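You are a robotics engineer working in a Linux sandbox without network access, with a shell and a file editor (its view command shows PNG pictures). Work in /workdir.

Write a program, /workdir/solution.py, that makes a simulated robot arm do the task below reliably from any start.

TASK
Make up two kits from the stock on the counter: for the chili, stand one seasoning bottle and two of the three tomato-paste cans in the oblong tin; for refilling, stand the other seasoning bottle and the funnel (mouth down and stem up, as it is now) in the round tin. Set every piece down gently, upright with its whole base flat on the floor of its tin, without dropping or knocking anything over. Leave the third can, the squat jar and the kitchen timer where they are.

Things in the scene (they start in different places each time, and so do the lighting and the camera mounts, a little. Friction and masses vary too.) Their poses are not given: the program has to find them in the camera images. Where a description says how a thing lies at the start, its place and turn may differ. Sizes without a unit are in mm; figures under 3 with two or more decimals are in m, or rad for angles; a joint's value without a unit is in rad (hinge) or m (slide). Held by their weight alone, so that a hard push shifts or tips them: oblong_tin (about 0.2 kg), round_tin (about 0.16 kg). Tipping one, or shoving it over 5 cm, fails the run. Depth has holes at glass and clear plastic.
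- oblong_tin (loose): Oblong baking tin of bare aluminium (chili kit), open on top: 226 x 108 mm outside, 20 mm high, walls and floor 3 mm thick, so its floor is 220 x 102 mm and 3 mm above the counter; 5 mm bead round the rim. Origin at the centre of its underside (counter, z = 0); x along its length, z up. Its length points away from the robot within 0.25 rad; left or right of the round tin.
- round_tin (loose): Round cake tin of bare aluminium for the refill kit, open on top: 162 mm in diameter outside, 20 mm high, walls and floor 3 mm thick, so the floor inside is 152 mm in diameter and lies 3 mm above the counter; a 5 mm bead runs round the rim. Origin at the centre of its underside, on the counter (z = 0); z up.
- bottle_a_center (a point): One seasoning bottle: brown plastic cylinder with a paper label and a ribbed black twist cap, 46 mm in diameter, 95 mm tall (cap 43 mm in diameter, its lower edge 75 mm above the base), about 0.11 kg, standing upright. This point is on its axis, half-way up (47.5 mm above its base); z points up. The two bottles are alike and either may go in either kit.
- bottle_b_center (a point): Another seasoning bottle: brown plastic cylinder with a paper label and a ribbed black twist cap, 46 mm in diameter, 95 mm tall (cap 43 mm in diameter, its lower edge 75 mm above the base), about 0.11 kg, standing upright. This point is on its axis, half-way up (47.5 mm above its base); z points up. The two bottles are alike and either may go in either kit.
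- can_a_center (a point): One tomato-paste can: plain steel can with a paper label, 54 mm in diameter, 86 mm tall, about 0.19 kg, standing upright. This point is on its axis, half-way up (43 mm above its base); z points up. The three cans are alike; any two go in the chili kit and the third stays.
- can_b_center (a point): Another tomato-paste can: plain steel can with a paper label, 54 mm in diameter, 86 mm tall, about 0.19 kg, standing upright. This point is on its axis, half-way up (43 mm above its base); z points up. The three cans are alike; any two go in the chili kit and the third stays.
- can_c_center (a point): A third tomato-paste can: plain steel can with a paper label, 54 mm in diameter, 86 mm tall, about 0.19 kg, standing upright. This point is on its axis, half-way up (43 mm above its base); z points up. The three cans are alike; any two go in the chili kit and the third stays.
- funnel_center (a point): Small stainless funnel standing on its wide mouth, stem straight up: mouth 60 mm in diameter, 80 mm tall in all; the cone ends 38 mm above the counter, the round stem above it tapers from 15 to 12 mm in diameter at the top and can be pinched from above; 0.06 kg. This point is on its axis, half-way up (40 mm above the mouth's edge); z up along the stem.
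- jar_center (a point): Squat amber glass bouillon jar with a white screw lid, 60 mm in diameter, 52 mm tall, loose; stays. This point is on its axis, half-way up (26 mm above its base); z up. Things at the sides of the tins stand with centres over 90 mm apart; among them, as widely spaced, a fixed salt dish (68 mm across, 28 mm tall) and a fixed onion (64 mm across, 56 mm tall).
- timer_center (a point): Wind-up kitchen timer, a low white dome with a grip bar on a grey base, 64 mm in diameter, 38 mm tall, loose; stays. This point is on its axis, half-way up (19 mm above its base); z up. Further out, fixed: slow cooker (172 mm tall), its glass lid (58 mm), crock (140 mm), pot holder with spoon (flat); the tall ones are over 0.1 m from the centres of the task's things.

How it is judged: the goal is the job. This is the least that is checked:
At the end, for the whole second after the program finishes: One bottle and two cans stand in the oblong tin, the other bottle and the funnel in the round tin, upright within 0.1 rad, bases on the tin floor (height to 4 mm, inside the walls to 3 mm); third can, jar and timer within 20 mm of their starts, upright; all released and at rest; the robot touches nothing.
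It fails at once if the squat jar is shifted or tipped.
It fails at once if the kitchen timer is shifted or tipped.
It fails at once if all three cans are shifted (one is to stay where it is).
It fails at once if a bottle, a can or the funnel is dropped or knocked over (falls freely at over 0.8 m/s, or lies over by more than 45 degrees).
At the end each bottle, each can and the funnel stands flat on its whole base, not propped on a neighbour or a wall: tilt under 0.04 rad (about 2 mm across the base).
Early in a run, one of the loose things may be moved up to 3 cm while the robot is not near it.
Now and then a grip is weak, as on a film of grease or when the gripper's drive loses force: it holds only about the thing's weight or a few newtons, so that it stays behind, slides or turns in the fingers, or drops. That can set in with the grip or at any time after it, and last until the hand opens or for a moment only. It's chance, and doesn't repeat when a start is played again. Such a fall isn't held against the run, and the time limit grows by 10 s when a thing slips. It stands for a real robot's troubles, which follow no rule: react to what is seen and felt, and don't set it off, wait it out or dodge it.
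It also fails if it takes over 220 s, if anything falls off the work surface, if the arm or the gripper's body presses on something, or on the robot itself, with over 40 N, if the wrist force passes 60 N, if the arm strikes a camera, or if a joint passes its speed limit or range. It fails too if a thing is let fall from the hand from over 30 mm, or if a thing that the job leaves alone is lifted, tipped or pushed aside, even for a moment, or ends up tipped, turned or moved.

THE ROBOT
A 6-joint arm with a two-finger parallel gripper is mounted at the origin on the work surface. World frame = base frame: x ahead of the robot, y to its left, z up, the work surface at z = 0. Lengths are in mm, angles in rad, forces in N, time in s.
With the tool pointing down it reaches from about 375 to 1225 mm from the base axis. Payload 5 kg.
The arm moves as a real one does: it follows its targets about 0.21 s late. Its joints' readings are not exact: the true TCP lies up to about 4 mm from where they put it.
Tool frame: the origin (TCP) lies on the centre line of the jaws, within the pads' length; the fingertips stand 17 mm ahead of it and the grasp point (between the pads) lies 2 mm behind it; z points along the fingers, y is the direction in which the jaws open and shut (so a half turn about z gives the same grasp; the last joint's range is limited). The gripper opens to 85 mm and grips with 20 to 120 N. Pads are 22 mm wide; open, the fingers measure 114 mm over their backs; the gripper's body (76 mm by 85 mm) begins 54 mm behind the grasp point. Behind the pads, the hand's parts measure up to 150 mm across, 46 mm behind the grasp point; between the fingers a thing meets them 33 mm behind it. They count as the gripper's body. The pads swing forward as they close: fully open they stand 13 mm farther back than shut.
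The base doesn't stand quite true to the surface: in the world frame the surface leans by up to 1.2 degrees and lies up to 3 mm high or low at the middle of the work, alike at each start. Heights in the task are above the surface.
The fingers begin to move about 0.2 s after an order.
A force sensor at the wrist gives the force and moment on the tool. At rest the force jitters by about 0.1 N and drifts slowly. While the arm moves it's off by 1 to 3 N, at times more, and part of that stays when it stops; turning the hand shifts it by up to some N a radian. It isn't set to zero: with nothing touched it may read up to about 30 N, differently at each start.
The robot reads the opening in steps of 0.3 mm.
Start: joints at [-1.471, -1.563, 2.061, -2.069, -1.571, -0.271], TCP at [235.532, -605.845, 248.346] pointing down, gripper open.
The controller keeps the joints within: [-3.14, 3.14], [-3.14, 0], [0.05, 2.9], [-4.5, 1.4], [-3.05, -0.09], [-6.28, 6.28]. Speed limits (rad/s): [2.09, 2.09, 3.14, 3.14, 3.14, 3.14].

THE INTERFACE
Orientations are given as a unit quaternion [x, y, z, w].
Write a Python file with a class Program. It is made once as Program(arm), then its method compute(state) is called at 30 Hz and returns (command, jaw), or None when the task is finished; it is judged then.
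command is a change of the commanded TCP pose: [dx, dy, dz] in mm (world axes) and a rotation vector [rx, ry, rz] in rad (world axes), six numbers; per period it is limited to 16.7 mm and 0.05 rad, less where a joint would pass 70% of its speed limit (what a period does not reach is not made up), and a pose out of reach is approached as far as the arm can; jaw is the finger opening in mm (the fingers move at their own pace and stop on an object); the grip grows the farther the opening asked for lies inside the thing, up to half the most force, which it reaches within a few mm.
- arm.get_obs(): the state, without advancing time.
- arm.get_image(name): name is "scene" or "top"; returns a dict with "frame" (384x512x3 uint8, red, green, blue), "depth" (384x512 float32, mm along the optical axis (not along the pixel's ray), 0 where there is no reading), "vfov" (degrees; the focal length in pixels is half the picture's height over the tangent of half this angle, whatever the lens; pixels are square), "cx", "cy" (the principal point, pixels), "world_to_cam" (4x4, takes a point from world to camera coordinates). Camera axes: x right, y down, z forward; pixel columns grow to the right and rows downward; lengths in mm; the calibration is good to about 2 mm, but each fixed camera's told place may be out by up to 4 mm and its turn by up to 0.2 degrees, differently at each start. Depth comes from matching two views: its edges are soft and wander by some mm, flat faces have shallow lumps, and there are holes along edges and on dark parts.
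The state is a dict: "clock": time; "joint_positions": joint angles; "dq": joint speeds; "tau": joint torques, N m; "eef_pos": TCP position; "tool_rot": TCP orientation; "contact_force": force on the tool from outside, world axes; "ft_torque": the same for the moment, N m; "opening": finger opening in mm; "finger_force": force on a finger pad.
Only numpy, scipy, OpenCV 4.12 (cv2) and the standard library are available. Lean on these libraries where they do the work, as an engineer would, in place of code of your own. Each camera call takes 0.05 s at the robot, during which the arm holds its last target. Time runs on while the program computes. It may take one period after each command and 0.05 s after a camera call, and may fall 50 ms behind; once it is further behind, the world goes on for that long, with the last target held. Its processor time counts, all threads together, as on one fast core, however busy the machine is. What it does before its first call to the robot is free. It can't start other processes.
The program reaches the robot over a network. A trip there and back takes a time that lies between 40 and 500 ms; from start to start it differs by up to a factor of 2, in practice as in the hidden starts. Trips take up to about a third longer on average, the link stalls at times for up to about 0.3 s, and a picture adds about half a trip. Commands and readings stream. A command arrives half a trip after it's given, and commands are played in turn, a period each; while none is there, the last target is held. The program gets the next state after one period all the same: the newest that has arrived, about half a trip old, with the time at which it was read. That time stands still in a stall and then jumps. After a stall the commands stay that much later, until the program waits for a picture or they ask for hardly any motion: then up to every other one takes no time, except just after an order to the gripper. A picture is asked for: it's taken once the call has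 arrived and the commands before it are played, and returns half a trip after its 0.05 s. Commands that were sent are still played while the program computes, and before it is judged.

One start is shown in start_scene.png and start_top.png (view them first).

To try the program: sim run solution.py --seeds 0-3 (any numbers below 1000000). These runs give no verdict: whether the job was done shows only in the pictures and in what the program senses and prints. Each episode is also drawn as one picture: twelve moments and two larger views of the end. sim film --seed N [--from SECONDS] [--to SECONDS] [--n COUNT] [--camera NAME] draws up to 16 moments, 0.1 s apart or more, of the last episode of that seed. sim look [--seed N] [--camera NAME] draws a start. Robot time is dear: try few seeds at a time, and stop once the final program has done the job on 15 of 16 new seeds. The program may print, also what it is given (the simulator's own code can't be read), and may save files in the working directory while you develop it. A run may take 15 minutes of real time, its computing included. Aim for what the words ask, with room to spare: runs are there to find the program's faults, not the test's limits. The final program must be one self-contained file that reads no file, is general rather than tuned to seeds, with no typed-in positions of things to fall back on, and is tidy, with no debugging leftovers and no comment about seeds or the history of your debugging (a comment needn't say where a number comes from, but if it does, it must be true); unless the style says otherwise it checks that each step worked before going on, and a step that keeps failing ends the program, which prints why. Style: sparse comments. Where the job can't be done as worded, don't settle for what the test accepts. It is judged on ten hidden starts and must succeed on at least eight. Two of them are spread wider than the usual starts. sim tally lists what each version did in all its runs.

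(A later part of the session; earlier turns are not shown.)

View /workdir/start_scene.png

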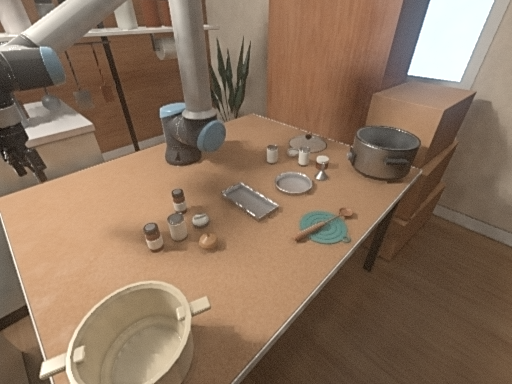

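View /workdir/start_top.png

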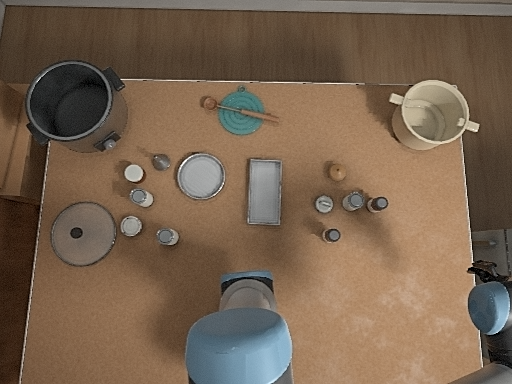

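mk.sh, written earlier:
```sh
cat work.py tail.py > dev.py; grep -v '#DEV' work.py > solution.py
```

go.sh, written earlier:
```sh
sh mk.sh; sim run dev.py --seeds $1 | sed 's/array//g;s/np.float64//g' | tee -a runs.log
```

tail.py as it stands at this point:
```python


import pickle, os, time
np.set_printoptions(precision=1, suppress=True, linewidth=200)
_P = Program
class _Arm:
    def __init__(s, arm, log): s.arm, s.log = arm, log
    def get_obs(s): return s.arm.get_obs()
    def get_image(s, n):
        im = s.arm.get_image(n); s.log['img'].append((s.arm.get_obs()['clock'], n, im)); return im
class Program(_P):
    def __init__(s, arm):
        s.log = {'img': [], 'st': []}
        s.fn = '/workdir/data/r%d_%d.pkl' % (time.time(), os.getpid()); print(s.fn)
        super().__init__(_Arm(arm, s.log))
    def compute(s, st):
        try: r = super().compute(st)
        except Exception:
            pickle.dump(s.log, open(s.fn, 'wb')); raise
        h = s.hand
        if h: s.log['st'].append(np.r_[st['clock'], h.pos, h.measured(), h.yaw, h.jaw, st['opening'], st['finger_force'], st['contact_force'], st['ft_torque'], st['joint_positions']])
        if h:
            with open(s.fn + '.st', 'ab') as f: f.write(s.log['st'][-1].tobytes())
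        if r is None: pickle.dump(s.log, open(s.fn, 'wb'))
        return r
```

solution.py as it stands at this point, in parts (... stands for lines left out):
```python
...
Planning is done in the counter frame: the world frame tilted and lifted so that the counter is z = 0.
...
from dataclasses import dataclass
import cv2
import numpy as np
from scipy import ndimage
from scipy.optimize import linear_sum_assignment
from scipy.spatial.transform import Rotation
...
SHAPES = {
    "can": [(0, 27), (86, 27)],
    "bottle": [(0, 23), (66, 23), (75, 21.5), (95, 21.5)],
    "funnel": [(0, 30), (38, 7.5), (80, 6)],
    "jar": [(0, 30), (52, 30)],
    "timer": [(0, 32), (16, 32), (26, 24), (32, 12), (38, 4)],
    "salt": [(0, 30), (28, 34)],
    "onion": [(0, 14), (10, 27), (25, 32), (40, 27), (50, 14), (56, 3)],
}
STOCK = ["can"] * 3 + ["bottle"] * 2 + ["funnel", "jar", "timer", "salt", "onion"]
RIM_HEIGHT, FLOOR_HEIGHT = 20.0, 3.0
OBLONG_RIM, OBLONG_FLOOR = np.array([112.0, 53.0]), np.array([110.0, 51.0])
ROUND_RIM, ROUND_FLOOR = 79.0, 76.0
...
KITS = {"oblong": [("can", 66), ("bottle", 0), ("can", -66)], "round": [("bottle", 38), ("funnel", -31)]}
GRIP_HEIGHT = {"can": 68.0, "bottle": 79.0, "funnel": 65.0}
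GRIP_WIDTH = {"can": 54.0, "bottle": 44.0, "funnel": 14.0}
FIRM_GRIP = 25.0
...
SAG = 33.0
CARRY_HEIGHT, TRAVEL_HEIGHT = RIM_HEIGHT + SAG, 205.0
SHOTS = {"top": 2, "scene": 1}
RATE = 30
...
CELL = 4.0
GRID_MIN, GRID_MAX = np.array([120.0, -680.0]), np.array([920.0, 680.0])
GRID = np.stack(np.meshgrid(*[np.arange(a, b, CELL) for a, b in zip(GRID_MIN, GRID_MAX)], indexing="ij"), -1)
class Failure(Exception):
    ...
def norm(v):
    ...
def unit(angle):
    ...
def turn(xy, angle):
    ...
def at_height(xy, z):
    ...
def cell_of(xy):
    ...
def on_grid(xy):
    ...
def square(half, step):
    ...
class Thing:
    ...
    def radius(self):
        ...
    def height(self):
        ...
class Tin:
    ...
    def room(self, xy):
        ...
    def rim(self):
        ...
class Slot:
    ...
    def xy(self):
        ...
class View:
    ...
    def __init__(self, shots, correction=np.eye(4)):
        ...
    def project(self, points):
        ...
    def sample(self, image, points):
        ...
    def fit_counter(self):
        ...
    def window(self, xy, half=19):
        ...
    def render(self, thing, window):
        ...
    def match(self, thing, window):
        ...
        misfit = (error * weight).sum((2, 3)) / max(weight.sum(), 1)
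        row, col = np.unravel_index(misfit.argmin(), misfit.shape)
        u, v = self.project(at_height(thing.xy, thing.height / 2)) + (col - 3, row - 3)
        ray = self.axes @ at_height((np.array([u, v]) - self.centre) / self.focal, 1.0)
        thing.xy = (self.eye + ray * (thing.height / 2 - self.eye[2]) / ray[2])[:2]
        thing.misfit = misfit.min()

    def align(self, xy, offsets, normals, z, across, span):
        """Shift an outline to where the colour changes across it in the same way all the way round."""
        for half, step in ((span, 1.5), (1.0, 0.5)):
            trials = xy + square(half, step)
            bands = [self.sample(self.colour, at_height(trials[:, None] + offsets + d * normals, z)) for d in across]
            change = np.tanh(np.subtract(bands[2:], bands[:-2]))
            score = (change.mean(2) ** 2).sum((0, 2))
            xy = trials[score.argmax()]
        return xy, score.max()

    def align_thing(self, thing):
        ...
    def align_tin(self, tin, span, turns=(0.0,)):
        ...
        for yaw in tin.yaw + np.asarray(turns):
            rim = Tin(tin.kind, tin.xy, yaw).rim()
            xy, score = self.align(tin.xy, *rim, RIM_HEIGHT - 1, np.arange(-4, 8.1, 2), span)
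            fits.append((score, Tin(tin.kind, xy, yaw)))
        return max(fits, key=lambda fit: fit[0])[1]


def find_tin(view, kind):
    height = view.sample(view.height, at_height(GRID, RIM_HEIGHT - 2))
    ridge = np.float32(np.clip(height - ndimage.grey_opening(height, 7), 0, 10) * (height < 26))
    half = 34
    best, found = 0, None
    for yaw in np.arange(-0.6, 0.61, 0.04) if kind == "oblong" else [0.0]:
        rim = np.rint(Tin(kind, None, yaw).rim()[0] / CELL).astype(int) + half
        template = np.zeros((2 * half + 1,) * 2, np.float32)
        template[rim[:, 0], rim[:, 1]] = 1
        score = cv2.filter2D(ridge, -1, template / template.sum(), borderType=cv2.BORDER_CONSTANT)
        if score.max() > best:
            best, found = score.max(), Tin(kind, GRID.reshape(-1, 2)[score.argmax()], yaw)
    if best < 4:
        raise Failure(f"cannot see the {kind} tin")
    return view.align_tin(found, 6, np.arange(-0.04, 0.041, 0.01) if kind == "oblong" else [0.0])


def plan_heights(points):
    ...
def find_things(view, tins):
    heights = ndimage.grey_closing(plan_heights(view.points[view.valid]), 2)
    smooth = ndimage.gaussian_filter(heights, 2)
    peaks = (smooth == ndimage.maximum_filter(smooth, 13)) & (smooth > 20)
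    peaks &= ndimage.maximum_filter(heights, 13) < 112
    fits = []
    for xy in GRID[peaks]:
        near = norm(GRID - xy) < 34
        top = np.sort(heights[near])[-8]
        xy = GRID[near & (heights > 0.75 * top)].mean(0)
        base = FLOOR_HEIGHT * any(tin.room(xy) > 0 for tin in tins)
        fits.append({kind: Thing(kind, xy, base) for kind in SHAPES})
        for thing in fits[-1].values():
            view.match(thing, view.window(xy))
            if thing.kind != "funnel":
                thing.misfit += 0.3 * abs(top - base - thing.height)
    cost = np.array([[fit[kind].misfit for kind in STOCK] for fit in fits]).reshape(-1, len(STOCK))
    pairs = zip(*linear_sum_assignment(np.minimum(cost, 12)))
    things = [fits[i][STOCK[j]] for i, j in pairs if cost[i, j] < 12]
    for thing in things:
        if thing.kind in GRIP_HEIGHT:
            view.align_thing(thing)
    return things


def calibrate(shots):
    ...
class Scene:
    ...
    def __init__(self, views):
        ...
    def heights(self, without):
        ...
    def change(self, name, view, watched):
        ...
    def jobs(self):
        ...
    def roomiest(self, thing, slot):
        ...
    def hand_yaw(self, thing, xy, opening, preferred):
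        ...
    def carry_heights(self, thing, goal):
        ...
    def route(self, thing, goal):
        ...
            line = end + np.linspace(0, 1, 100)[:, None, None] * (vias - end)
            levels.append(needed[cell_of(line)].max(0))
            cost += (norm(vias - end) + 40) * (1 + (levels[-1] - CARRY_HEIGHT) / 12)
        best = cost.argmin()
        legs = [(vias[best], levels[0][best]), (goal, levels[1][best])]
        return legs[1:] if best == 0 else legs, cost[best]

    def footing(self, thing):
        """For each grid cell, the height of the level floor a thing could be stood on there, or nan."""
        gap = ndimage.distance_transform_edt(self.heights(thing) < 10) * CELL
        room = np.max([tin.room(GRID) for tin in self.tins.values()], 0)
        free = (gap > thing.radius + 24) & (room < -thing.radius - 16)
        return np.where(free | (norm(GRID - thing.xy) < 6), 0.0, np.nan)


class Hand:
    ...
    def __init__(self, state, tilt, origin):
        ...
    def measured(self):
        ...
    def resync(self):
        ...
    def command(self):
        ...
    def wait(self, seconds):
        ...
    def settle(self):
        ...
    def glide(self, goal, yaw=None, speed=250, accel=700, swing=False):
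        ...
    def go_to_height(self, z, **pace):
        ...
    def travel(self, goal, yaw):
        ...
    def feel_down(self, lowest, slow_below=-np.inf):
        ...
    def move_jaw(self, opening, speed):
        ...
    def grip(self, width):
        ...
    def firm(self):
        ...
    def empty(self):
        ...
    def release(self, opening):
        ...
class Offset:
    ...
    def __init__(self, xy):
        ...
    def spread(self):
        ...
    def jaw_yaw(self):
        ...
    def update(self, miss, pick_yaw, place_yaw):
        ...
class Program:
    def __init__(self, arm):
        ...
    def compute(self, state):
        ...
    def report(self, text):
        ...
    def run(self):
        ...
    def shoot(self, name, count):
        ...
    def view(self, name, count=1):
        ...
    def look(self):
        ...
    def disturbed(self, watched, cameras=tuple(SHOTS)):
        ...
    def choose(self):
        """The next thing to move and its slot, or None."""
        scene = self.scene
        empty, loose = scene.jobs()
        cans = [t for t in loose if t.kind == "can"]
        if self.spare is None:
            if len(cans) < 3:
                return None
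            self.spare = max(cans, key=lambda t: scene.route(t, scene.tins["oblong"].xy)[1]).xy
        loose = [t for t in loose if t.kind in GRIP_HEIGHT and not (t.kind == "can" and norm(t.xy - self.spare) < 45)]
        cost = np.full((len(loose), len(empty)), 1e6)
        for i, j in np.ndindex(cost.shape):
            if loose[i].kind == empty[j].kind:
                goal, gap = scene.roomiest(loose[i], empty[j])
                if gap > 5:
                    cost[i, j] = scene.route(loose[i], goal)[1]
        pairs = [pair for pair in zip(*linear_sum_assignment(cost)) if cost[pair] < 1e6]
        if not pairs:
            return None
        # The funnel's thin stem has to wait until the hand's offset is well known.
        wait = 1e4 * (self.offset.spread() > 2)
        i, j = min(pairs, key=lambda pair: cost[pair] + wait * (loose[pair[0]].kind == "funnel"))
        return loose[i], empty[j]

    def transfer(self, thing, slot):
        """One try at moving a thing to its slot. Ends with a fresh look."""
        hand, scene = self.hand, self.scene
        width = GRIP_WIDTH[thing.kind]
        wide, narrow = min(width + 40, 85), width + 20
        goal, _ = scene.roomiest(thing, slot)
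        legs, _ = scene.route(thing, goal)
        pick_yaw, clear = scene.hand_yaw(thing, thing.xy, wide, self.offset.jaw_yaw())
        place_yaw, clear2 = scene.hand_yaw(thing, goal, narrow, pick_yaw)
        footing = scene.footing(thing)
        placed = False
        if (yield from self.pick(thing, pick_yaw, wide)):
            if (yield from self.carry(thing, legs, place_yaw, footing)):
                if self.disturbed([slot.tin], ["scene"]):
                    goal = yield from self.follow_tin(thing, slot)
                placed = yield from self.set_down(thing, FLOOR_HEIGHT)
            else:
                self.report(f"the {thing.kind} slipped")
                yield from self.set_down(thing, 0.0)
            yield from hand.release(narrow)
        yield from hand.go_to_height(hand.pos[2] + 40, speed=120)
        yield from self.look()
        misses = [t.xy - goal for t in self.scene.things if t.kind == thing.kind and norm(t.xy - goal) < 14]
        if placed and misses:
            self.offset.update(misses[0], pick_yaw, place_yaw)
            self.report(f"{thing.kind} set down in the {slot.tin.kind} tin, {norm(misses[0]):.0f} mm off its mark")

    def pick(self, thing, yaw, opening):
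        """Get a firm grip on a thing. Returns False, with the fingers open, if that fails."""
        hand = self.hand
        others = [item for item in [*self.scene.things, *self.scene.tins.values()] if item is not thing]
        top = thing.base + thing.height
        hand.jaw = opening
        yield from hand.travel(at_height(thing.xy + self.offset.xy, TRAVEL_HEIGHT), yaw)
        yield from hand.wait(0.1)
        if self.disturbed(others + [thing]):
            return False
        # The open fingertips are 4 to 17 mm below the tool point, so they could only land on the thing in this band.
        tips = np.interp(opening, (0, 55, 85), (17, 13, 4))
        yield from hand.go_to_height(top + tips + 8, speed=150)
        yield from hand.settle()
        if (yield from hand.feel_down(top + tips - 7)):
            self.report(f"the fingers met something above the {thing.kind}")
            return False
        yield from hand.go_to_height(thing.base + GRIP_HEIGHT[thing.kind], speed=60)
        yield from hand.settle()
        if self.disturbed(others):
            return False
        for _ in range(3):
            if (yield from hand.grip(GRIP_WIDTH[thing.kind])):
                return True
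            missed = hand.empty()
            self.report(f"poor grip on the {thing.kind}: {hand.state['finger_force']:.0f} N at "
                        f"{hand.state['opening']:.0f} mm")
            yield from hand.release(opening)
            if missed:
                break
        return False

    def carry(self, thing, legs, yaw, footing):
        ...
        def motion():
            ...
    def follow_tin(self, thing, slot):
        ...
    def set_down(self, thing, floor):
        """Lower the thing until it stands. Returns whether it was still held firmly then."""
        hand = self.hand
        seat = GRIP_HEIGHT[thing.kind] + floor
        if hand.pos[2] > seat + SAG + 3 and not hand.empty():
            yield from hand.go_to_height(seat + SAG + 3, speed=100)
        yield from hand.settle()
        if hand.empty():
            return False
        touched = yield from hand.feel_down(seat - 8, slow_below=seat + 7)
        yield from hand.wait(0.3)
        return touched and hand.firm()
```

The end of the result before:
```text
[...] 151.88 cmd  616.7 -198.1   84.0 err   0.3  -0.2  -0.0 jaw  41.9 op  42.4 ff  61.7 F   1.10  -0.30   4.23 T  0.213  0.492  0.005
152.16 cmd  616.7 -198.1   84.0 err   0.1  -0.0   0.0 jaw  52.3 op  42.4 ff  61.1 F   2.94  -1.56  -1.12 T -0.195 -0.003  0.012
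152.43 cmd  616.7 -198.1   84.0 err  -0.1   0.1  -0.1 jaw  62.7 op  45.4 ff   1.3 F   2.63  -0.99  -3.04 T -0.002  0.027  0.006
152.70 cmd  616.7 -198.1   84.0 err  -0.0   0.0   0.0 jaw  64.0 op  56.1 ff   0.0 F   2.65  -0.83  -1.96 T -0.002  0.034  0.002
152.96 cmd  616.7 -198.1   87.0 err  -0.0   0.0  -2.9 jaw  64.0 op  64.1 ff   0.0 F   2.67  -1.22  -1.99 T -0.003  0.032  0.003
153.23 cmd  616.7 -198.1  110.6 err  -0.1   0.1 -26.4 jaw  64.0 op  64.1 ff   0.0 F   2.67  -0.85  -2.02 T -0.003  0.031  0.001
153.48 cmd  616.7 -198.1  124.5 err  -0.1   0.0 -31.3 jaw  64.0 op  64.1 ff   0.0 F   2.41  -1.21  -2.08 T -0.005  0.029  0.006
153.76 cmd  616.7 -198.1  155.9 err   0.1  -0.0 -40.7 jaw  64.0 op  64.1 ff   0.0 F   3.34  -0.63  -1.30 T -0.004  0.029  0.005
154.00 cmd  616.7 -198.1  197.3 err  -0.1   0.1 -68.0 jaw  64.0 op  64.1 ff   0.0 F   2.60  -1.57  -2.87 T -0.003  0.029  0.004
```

```bash
cd /workdir; cat > rec.py <<'E'
import pickle,glob
for f in glob.glob('data/r*614?.pkl'):
    u=pickle._Unpickler(open(f,'rb'))
    try:u.load()
    except Exception as e:pass
    L=[x for x in u.memo.values() if isinstance(x,tuple) and len(x)==3 and isinstance(x[2],dict) and 'frame' in x[2]]
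    looks=[{'top':[L[i][2],L[i+1][2]],'scene':[L[i+2][2]]} for i in range(len(L)-2) if [x[1] for x in L[i:i+3]]==['top','top','scene']]
    print(f,len(L),len(looks))
    for i,l in enumerate(looks): pickle.dump(l,open(f[:-4]+'.look%02d'%i,'wb'))
E
python3 rec.py; rm data/r*614?.pkl
python3 - <<'E'
s=open('tail.py').read()
s=s[:s.index('class _Arm')]+'''class _Arm:
    def __init__(s, arm, fn): s.arm, s.fn, s.L, s.n = arm, fn, [], 0
    def get_obs(s): return s.arm.get_obs()
    def get_image(s, n):
        im = s.arm.get_image(n); s.L = s.L[-2:] + [(n, im)]
        if [x[0] for x in s.L] == ['top', 'top', 'scene']:
            pickle.dump({'top': [s.L[0][1], s.L[1][1]], 'scene': [im]}, open(s.fn + '.look%02d' % s.n, 'wb')); s.n += 1
        return im
class Program(_P):
    def __init__(s, arm):
        s.fn = '/workdir/data/r%d_%d' % (time.time(), os.getpid()); print(s.fn)
        super().__init__(_Arm(arm, s.fn))
    def compute(s, st):
        r = super().compute(st)
        h = s.hand
        if h:
            with open(s.fn + '.st', 'ab') as f: f.write(np.r_[st['clock'], h.pos, h.measured(), h.yaw, h.jaw, st['opening'], st['finger_force'], st['contact_force'], st['ft_torque'], st['joint_positions']].tobytes())
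        return r
'''
open('tail.py','w').write(s)
E
cat > v6.py <<'E'
import pickle,glob,sys
from solution import *
np.set_printoptions(precision=1,suppress=True,linewidth=200)
tiles=[]
for f0 in sorted(glob.glob(sys.argv[1]+'.look00')):
    tilt,o,C=calibrate(pickle.load(open(f0,'rb')));tr=[];row=[]
    for f in sorted(glob.glob(f0[:-2]+'*')):
        sh=pickle.load(open(f,'rb'));v=View(sh['top'],C['top']);tins=[find_tin(v,k) for k in KITS];th=[t for t in find_things(v,tins) if t.kind in GRIP_HEIGHT]
        for t in th:
            for k in tr:
                if k[0]==t.kind and norm(k[1][0]-t.xy)<14:k[1].append(t.xy);break
            else: tr.append((t.kind,[t.xy],t.base))
    for k,p,b in tr:
        p=np.array(p);e=norm(p-np.median(p,0))
        if e.max()>1.5:print(f0[-12:],k,b,np.median(p,0),e)
    im=cv2.resize(sh['top'][0]['frame'][...,::-1],None,fx=8,fy=8,interpolation=cv2.INTER_CUBIC)
    for t in th:
        z,r=SHAPES[t.kind][0 if t.kind=='funnel' else -1]
        for p in v.project(at_height(np.r_[t.xy+r*unit(np.linspace(0,6.28,13)),[t.xy]],z+t.base)):cv2.circle(im,tuple(np.int32(p*8+4)),2,(0,255,0),-1)
        u,w=np.int32(v.project(at_height(t.xy,50))*8);row.append(im[w-130:w+130,u-130:u+130].copy())
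    tiles.append(np.hstack(row+[row[0]*0]*(6-len(row))))
cv2.imwrite('t.png',np.vstack(tiles[-7:]))
E
python3 v6.py 'data/r*'
```

View /workdir/t.png

```text
data/r1799217991_6147.pkl 48 6
data/r1799217991_6149.pkl 48 7
data/r1799217991_6146.pkl 48 6
data/r1799217991_6148.pkl 48 6
_6149.look00 funnel 0.0 [408.2 217.6] [0.5 0.5 0.2 0.2 0.1 2.1]
```

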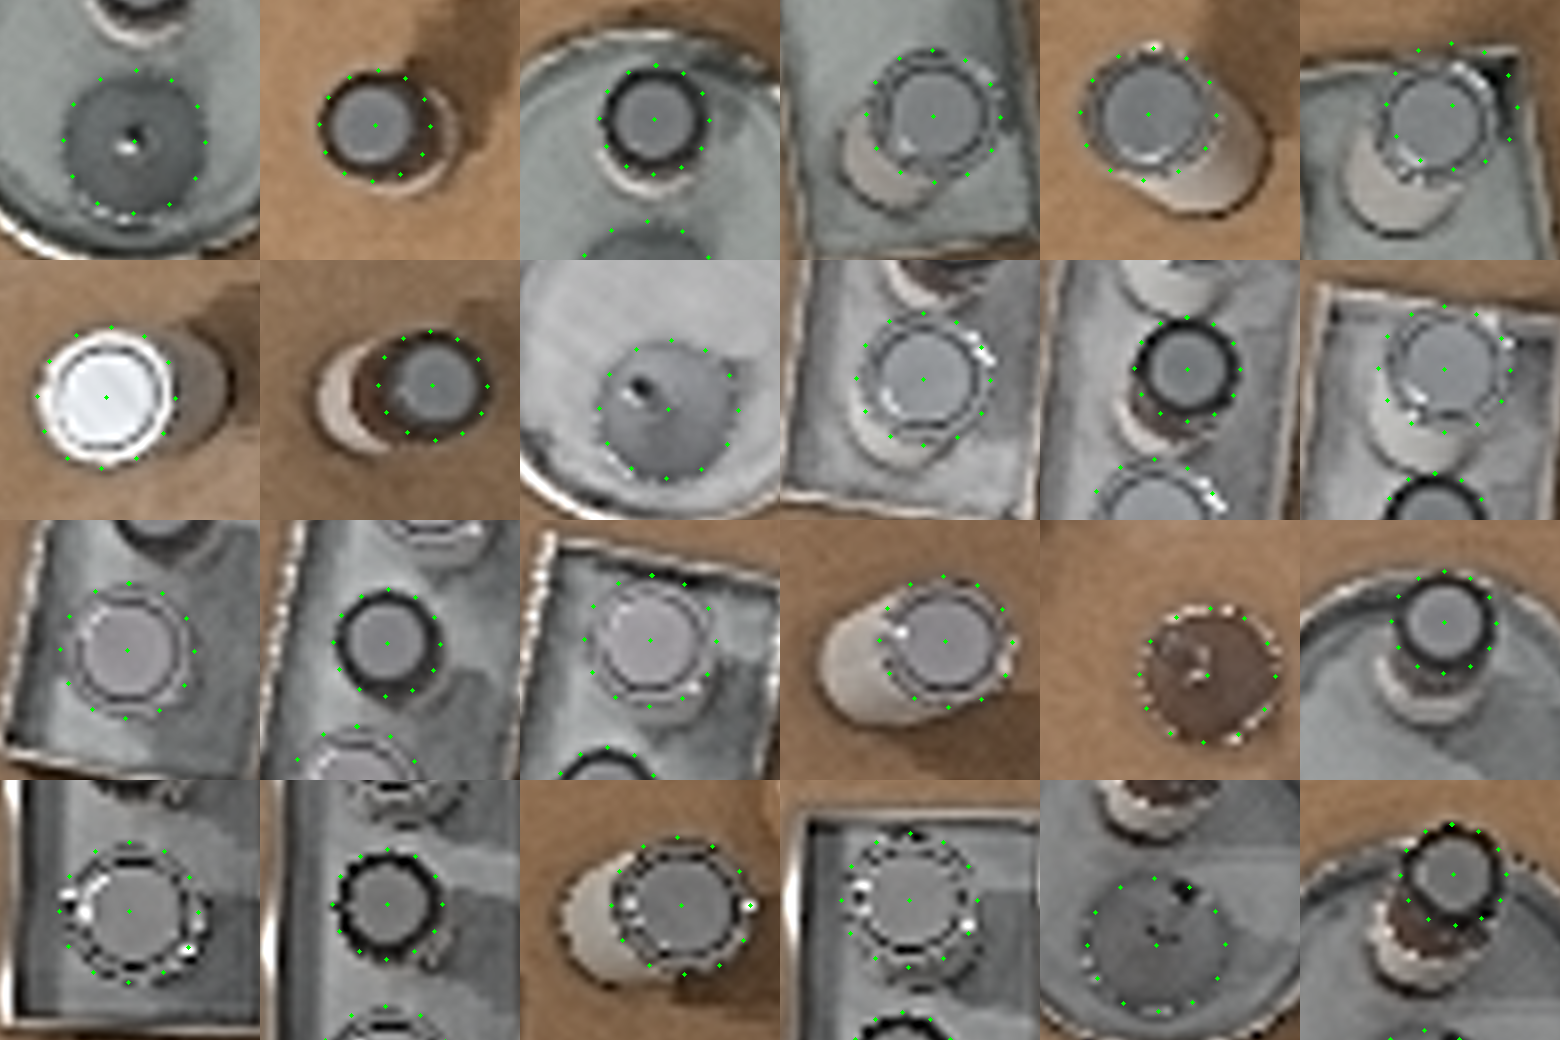

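```bash
cd /workdir; cat > v7.py <<'E'
import pickle,glob,sys
from solution import *
np.set_printoptions(precision=1,suppress=True,linewidth=200)
N=unit(np.linspace(0,2*np.pi,48,endpoint=False));P=[]
for f in sorted(glob.glob('data/r*.look0[05]'))+sorted(glob.glob('data/g*.pkl')):
    sh=pickle.load(open(f,'rb'));sh={n:sh[n][:c] for n,c in SHOTS.items()};tilt,o,C=calibrate(sh)
    v=View(sh['top'],C['top']);tins=[find_tin(v,k) for k in KITS]
    for t in find_things(v,tins):
        if t.kind!='can':continue
        L=np.ascontiguousarray(v.colour[...,0]);tr=t.xy+square(10,.5)
        b=[v.sample(L,at_height(tr[:,None]+r*N,86+t.base)) for r in(15.5,19.5,23.5)]
        sc=np.tanh(2*(np.minimum(b[0],b[2])-b[1])).mean(1);i=sc.argmax()
        print(t.base,tr[i]-t.xy,round(float(sc[i]),2),round(float(sc[norm(tr-tr[i])>3.5].max()),2))
        p=np.median(v.sample(L,at_height(tr[i]+np.arange(10,32)[:,None,None]*N,86+t.base)),1);P.append(p-p[0])
print(np.mean(P,0)*10)
E
python3 v7.py
```

```text
0.0 [-0.5 -0.5] 0.65 0.0
0.0 [ 1.5 -0.5] 0.23 -0.0
0.0 [ 1.5 -0.5] 0.12 0.01
3.0 [-0.5 -0.5] 0.45 0.06
0.0 [ 1.5 -0.5] 0.12 0.03
3.0 [-7.5  7.5] 0.5 0.08
0.0 [ 0.  -0.5] 0.84 -0.02
0.0 [0. 0.] 0.76 0.01
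0.0 [ 1. -1.] 0.38 0.04
0.0 [ 0.  -0.5] 0.83 -0.03
3.0 [0. 0.] 0.61 0.03
3.0 [ 0.5 -1.5] 0.35 0.14
0.0 [0. 0.] 0.61 0.07
0.0 [0. 0.] 0.72 -0.08
0.0 [ 0.  -0.5] 0.68 -0.04
3.0 [-0.5 -0.5] 0.62 0.12
3.0 [-0.5 -0.5] 0.45 -0.01
0.0 [0.  0.5] 0.61 0.03
0.0 [-1. -1.] 0.51 0.04
0.0 [-1.  -1.5] 0.18 -0.02
0.0 [-0.5 -0.5] 0.23 0.04
3.0 [-0.5 -2.5] 0.47 0.06
0.0 [-0.5 -0.5] 0.52 -0.01
3.0 [ 0.  -0.5] 0.49 -0.07
0.0 [-0.5 -1. ] 0.51 0.07
0.0 [-1.  -1.5] 0.17 -0.02
0.0 [-0.5 -0.5] 0.23 0.03
0.0 [0. 0.] 0.61 0.06
0.0 [0. 0.] 0.73 -0.08
0.0 [ 0.  -0.5] 0.68 -0.05
0.0 [ 0.  -0.5] 0.83 -0.02
0.0 [0. 0.] 0.76 0.01
0.0 [ 1. -1.] 0.37 0.03
0.0 [ 0.  -0.5] 0.66 -0.04
0.0 [ 1.5 -0.5] 0.23 -0.02
0.0 [ 1.5 -0.5] 0.12 0.02
0.0 [0.  0.5] 0.72 0.05
0.0 [ 0.  -0.5] 0.56 0.07
0.0 [-0.5 -0.5] 0.41 0.01
0.0 [ 0.  -0.5] 0.61 0.11
0.0 [0.5 0.5] 0.5 0.02
0.0 [ 0. -1.] 0.24 0.14
[  0.    0.2   0.4   0.7   0.9   0.8  -0.   -2.7  -6.5 -10.  -11.   -9.2  -6.4  -4.7  -4.7  -6.1  -7.6  -8.1  -7.8  -7.4  -7.2  -7.2]
```

```bash
cd /workdir; python3 - <<'E'
s=open('work.py').read()
a=s.index('    def align(self');b=s.index('def find_tin')
s=s[:a]+'''    def align(self, xy, offsets, normals, z, across, span, judge):
        """Shift an outline to where the judge likes the colours in bands along it best."""
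        for half, step in ((span, 1.5), (1.0, 0.5)):
            trials = xy + square(half, step)
            score = judge([self.sample(self.colour, at_height(trials[:, None] + offsets + d * normals, z))
                           for d in across])
            xy = trials[score.argmax()]
        return xy, score.max()

    def align_thing(self, thing):
        z, radius, across, judge = {
            "can": (86, 19.7, (-4, 0, 4), groove_score),
            "bottle": (95, 21.5, np.arange(-14, 3, 2), edge_score),
            "funnel": (0, 30, np.arange(-8, 7, 2), edge_score),
        }[thing.kind]
        normals = unit(np.linspace(0, 2 * np.pi, 48, endpoint=False))
        thing.xy, _ = self.align(thing.xy, radius * normals, normals, z + thing.base, across, 7.5, judge)

    def align_tin(self, tin, span, turns=(0.0,)):
        fits = []
        for yaw in tin.yaw + np.asarray(turns):
            rim = Tin(tin.kind, tin.xy, yaw).rim()
            xy, score = self.align(tin.xy, *rim, RIM_HEIGHT - 1, np.arange(-4, 9, 2), span, edge_score)
            fits.append((score, Tin(tin.kind, xy, yaw)))
        return max(fits, key=lambda fit: fit[0])[1]


def edge_score(bands):
    """High where the colour changes across the outline in the same way all the way round."""
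    return (np.tanh(np.subtract(bands[2:], bands[:-2])).mean(2) ** 2).sum((0, 2))


def groove_score(bands):
    """High where the middle band is darker than both of its neighbours."""
    return np.tanh(2 * (np.minimum(bands[0], bands[2]) - bands[1])[..., 0]).mean(1)


'''+s[b:]
s=s.replace('''        # The funnel's thin stem has to wait until the hand's offset is well known.
        wait = 1e4 * (self.offset.spread() > 2)
        i, j = min(pairs, key=lambda pair: cost[pair] + wait * (loose[pair[0]].kind == "funnel"))
        return loose[i], empty[j]
''','''        # The funnel's thin stem waits until the hand's offset is well known, the last can for the bottle between.
        left = [slot.kind for slot in empty if slot.tin.kind == "oblong"]
        waits = {"funnel": self.offset.spread() > 2, "can": left.count("can") == 1 and "bottle" in left}
        i, j = min(pairs, key=lambda pair: (waits.get(loose[pair[0]].kind, False), cost[pair]))
        return loose[i], empty[j]
''')
s=s.replace('''        if (yield from self.pick(thing, pick_yaw, wide)):''','''        if (yield from self.pick(thing, pick_yaw, wide, scene.near_route(thing, legs))):''')
s=s.replace('''    def pick(self, thing, yaw, opening):''','''    def pick(self, thing, yaw, opening, others):''')
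s=s.replace('''        others = [item for item in [*self.scene.things, *self.scene.tins.values()] if item is not thing]
''','')
s=s.replace('''    def footing(self''','''    def near_route(self, thing, legs):
        """The tins, and the things that a small shift could put in the way."""
        corners = [thing.xy] + [xy for xy, _ in legs]
        path = np.vstack([np.linspace(a, b, 30) for a, b in zip(corners, corners[1:])])
        return [*self.tins.values(), *(t for t in self.things if t is not thing and norm(path - t.xy).min() < 130)]

    def footing(self''')
s=s.replace('''            self.offset.update(misses[0], pick_yaw, place_yaw)
''','''            if thing.kind != "funnel":
                self.offset.update(misses[0], pick_yaw, place_yaw)
''')
s=s.replace("slow_below=seat + 7","slow_below=seat + 6")
s=s.replace('''        print("   change", watched[change.argmax()].kind, np.sort(change)[-2:] * 100)  #DEV''','''        if change.max() > 0.1: print("   change", watched[change.argmax()].kind, np.sort(change)[-2:] * 100)  #DEV''')
s=s.replace('''thing.kind, thing.xy, goal, legs, "yaw %.2f %.2f" % (pick_yaw, place_yaw), clear, clear2, self.offset.xy, [(t.kind[0], round(float(t.misfit))) for t in scene.things])''','''thing.kind, thing.xy, goal, [int(l[1]) for l in legs], "yaw %.2f %.2f %d %d" % (pick_yaw, place_yaw, clear, clear2), self.offset.xy, " ".join(t.kind[0] + str(round(float(t.misfit))) for t in scene.things))''')
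open('work.py','w').write(s)
E
sh mk.sh; python3 v6.py 'data/r*'; time sh go.sh 4-7
```

```text
_6149.look00 funnel 0.0 [408.2 217.6] [0.5 0.5 0.2 0.2 0.1 2.1]
seed 4: ran (166.38 s, 3.64 s of it while the program computed)
  peaks (forces smoothed over 0.04 s; joint_speed as a share of its limit): {'wrist_N': 20.49, 'joint_speed': 0.35}
  printed:
    /workdir/data/r1799218287_18583
       bottle [ 385.7 -216.1] [ 587. -195.] [53] yaw 4.71 4.71 22 22 [2.  0.1] b6 o8 f4 c7 c5 c6 j5 b6 s6 t4
       change oblong [ 1.3 71.5]
      9.2 s  the oblong has moved
       moved [] [(18.0), (0.0)] [] 10
       bottle [ 385.7 -216.3] [ 578.5 -179. ] [53] yaw 4.71 4.71 22 22 [2.  0.1] b6 o7 f3 c6 c4 c7 j4 b5 t5 s5
       grip 41.082 58.41514738742262 24.975
       touch True 1.8 60.29066661489196 34.6917
       moved [('bottle', ([ 576.3, -176.5]), 151), ('salt', ([ 673.9, -299.9]), 4)] [(0.0), (0.0)] [([-2.2,  2.5])] 10
     39.4 s  bottle set down in the oblong tin, 3 mm off its mark
       bottle [545.3 242.3] [634.   -5.5] [53] yaw 3.14 3.14 22 22 [ 2.  -2.1] o8 f3 c6 c6 c7 j5 b6 b6 t4 s5
       grip 41.082 58.624014963861555 52.7833
       touch True 1.6 60.64131529536098 62.6667
       moved [('bottle', ([628.2,  -3.2]), 181), ('timer', ([656.5, 248.9]), 4)] [(0.0), (0.0)] [([-5.8,  2.3])] 10
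     68.0 s  bottle set down in the round tin, 6 mm off its mark
       funnel [417.6 306.7] [563.   -5.5] [53] yaw 4.71 4.71 22 22 [ 7.1 -2.1] o8 f4 c5 c5 c7 j5 b6 b6 t4 s5
       change funnel [ 4.1 11.7]
       grip 11.356 58.55111327022314 82.2417
       touch True 0.6 59.11052465904504 92.9667
       moved [('funnel', ([562. ,  -7.5]), 66)] [(0.0), (0.0)] [([-1., -2.])] 10
     98.4 s  funnel set down in the round tin, 2 mm off its mark
       can [493.3 481.3] [ 644.  -171.1] [53, 53] yaw 3.75 4.36 22 22 [ 7.1 -2.1] o8 c6 c4 c6 j4 f4 b6 b5 t5 s6
       grip 52.437999999999995 60.83321750164032 113.1833
       touch True 0.8 63.14536929130554 127.1
       moved [('can', ([ 634.5, -169.8]), 59)] [(0.0), (0.0)] [([-9.5,  1.3])] 10
    132.2 s  can set down in the oblong tin, 10 mm off its mark
       can [ 451.8 -427.3] [ 511.5 -186.9] [93, 53] yaw 6.20 5.24 22 22 [9.2 0.3] o7 c6 c6 j5 f5 b7 b5 c7 t5 s5
       grip 52.772 61.133140325546265 146.0583
       touch True 0.3 63.27604651451111 158.325
       moved [('can', ([ 508.9, -188. ]), 69)] [(0.0), (0.0)] [([-2.6, -1.1])] 10
    163.6 s  can set down in the oblong tin, 3 mm off its mark
    163.6 s  both kits are made up
seed 5: ran (151.33 s, 3.78 s of it while the program computed)
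  peaks (forces smoothed over 0.04 s; joint_speed as a share of its limit): {'wrist_N': 18.84, 'joint_speed': 0.4}
  printed:
    /workdir/data/r1799218286_18584
       bottle [610.6 353.4] [618.  195.5] [53] yaw 4.71 4.71 22 22 [-1.   1.5] c6 t4 j4 s6 c5 o4 f4 c5 b6 b4
       change round [ 4.8 60.3]
      5.5 s  the round has moved
       moved [] [(0.0), (23.0)] [] 10
       bottle [610.6 353.3] [618.  195.5] [53] yaw 4.71 4.71 22 22 [-1.   1.5] c6 t4 j5 s6 c6 o4 f4 c6 b6 b4
       grip 42.751999999999995 59.367594765499234 23.375
       touch True 0.5 61.55139658734697 32.3667
       moved [('bottle', ([617.6, 194.6]), 159)] [(0.0), (0.0)] [([-0.4, -0.9])] 10
     38.2 s  bottle set down in the oblong tin, 1 mm off its mark
       bottle [ 621.7 -227.5] [609.  -12.5] [53] yaw 3.14 3.14 22 22 [-1.   2.3] c6 t4 j5 s5 c5 o4 f4 c5 b5 b7
       grip 42.418 58.830878622829914 48.9667
       touch True 0.7 61.44609270251749 58.4083
       moved [('bottle', ([604.4, -14.3]), 209)] [(0.0), (0.0)] [([-4.6, -1.8])] 10
     63.7 s  bottle set down in the round tin, 5 mm off its mark
       funnel [ 536.9 -298.9] [538.  -12.5] [53] yaw 4.19 4.28 22 22 [3.1 2.3] c6 t4 j5 s6 c5 o5 f5 c5 b6 b6
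       grip 11.69 58.97641759336693 74.4333
       touch True 0.1 59.24203980727022 83.9917
       moved [('funnel', ([539.5, -13.2]), 65)] [(0.0), (0.0)] [([ 1.5, -0.7])] 10
     89.3 s  funnel set down in the round tin, 2 mm off its mark
       can [ 452.2 -426.7] [552.4 182.7] [53, 53] yaw 4.71 4.71 22 22 [3.1 2.3] c6 t4 j5 s6 c5 o4 f5 c5 b6 b5
       grip 52.772 60.58483421802521 100.075
       touch True 0.8 63.24443221092224 112.5667
       moved [('can', ([553.4, 181.4]), 66)] [(0.0), (0.0)] [([ 0.9, -1.4])] 10
    118.5 s  can set down in the oblong tin, 2 mm off its mark
       can [ 358.2 -248.5] [682.6 209.3] [53, 73] yaw 3.14 2.27 22 22 [3.1 3. ] c6 t4 j5 s6 o4 f6 c7 c5 b6 b8
       grip 52.772 60.30271589756012 129.2083
       touch True 1.6 63.20045828819275 142.6333
       moved [('can', ([677.9, 204.5]), 62)] [(0.0), (0.0)] [([-4.7, -4.8])] 10
    148.8 s  can set down in the oblong tin, 7 mm off its mark
    148.8 s  both kits are made up
seed 6: ran (158.01 s, 3.52 s of it while the program computed)
  peaks (forces smoothed over 0.04 s; joint_speed as a share of its limit): {'wrist_N': 24.46, 'joint_speed': 0.36}
  printed:
    /workdir/data/r1799218287_18585
       bottle [ 440.2 -182.5] [ 666.5 -153.5] [53] yaw 4.71 4.71 22 22 [-3.1  0.8] b5 f6 s6 b5 c6 t4 j5 c5 c5 o7
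       change oblong [ 5.2 47.1]
      9.1 s  the oblong has moved
       moved [] [(20.0), (0.0)] [] 10
       bottle [ 439.9 -182.7] [ 666.5 -153.5] [53] yaw 4.71 4.71 22 22 [-3.1  0.8] b5 f6 s5 b5 c5 t3 j5 c4 c5 o8
       grip 42.751999999999995 58.5907020047307 24.5833
       touch True 1.0 61.49407711811364 34.25
       moved [('bottle', ([ 666.1, -151.1]), 163)] [(0.0), (0.0)] [([-0.4,  2.4])] 10
     39.2 s  bottle set down in the round tin, 2 mm off its mark
       can [568.8 331.5] [605.2  99.6] [53, 53] yaw 3.14 3.14 22 22 [-3.1 -1.4] b5 f6 s7 c5 t3 j5 c5 c6 o8 b5
       grip 52.772 60.642626881599426 52.8667
       touch True 0.3 63.092347383499146 63.4583
       moved [('can', ([597.6, 100.5]), 158)] [(0.0), (0.0)] [([-7.5,  0.9])] 10
     69.1 s  can set down in the oblong tin, 8 mm off its mark
       funnel [399.1 193. ] [ 597.  -153.5] [53] yaw 4.71 4.71 22 22 [ 3.5 -1.4] b6 f5 s7 c6 t3 j6 c4 c5 o9 b6
       grip 11.69 58.530037086457014 82.4167
       touch True 0.1 60.40332052856684 93.4333
       moved [('funnel', ([ 604.6, -154.5]), 62), ('onion', ([ 660.7, -314.4]), 4)] [(0.0), (0.0)] [([ 7.6, -1. ])] 10
     98.3 s  funnel set down in the round tin, 8 mm off its mark
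       bottle [ 382.1 -279.2] [536.5  88. ] [53] yaw 4.71 4.71 22 20 [ 3.5 -1.4] b5 s7 c5 t3 j5 c5 c5 f6 o8 b5
       grip 42.751999999999995 58.31150310812518 109.4917
       touch True 0.9 61.64988904958591 120.2167
       moved [('bottle', ([535.5,  86.8]), 64)] [(0.0), (0.0)] [([-1. , -1.2])] 10
    125.8 s  bottle set down in the oblong tin, 2 mm off its mark
       can [ 566.7 -305.8] [470.8  88.4] [73, 53] yaw 3.93 4.28 22 22 [ 3.5 -0.9] s6 c5 t4 j5 b9 c6 c6 f5 o7 b5
       grip 52.772 61.07959270477295 136.775
       touch True 0.1 37.264037132263184 149.6
       moved [('can', ([470.3,  87.8]), 65), ('timer', ([ 490.6, -268.7]), 6), ('jar', ([517.4, 238.7]), 5)] [(0.0), (0.0)] [([-0.5, -0.6])] 10
    155.3 s  can set down in the oblong tin, 1 mm off its mark
    155.3 s  both kits are made up
seed 7: ran (157.09 s, 3.0 s of it while the program computed)
  peaks (forces smoothed over 0.04 s; joint_speed as a share of its limit): {'wrist_N': 17.68, 'joint_speed': 0.35}
  printed:
    /workdir/data/r1799218287_18588
       can [619.7 223.7] [597.4 108.1] [53] yaw 4.71 4.71 22 22 [ 2.9 -0.6] b5 c7 j6 b6 c6 f3 o8 t4 c5 s7
       grip 52.772 61.215384006500244 13.0333
       touch True 0.2 63.255311250686646 22.1833
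       moved [('funnel', ([505.1, 525.9]), 24), ('can', ([597.8, 107.2]), 119)] [(1.0), (0.0)] [([ 0.3, -0.9])] 10
     27.9 s  can set down in the oblong tin, 1 mm off its mark
       bottle [445.2 309. ] [531. 105.] [53, 53] yaw 4.28 4.45 22 22 [2.9 0.2] b5 c6 j5 b7 c5 f6 o8 t5 c7 s7
     42.4 s  poor grip on the bottle: 11 N at 45 mm
       grip 42.418 58.91671179793775 46.025
       touch True 0.7 61.428012354299426 56.5667
       moved [('bottle', ([529.6, 103.8]), 68)] [(0.0), (0.0)] [([-1.4, -1.2])] 10
     62.3 s  bottle set down in the oblong tin, 2 mm off its mark
       can [354.8 262.7] [464.1 101.7] [53] yaw 6.15 5.28 22 21 [4.3 0.8] b6 c5 j5 c6 f5 o9 b7 t4 c7 s6
     77.0 s  poor grip on the can: 6 N at 54 mm
       grip 52.772 60.19434034824371 80.175
       touch True 0.5 63.560142517089844 89.5583
       moved [('can', ([463.7, 101.5]), 66)] [(0.0), (0.0)] [([-0.4, -0.2])] 10
     95.4 s  can set down in the oblong tin, 0 mm off its mark
       bottle [ 340.8 -272.9] [ 662.5 -181.5] [53, 53] yaw 3.38 3.38 22 22 [4.6 0.8] b5 j5 c5 c7 f5 o9 b7 t5 c6 s7
       grip 42.418 58.690561330877244 105.9417
       touch True 1.4 61.53069142252207 116.8917
       moved [('bottle', ([ 662.3, -181.8]), 156)] [(0.0), (1.0)] [([-0.2, -0.3])] 10
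    121.8 s  bottle set down in the round tin, 0 mm off its mark
       funnel [504.9 525.9] [ 594. -181.] [53, 53] yaw 3.38 4.25 22 22 [4.8 0.8] j5 c5 c7 f5 o8 b8 t5 c8 s7 b6
       grip 11.69 58.92614386975765 135.9333
       touch True -0.2 59.11798797547817 149.6583
       moved [('funnel', ([ 597. , -184.7]), 65)] [(0.0), (0.0)] [([ 3. , -3.7])] 10
    154.4 s  funnel set down in the round tin, 5 mm off its mark
    154.4 s  both kits are made up
seed 4 drawn, picture: /workdir/pics/film_16_4.png
seed 5 drawn, picture: /workdir/pics/film_16_5.png
seed 6 drawn, picture: /workdir/pics/film_16_6.png
seed 7 drawn, picture: /workdir/pics/film_16_7.png
4 run

real	3m35.051s
user	0m0.065s
sys	0m0.034s
```

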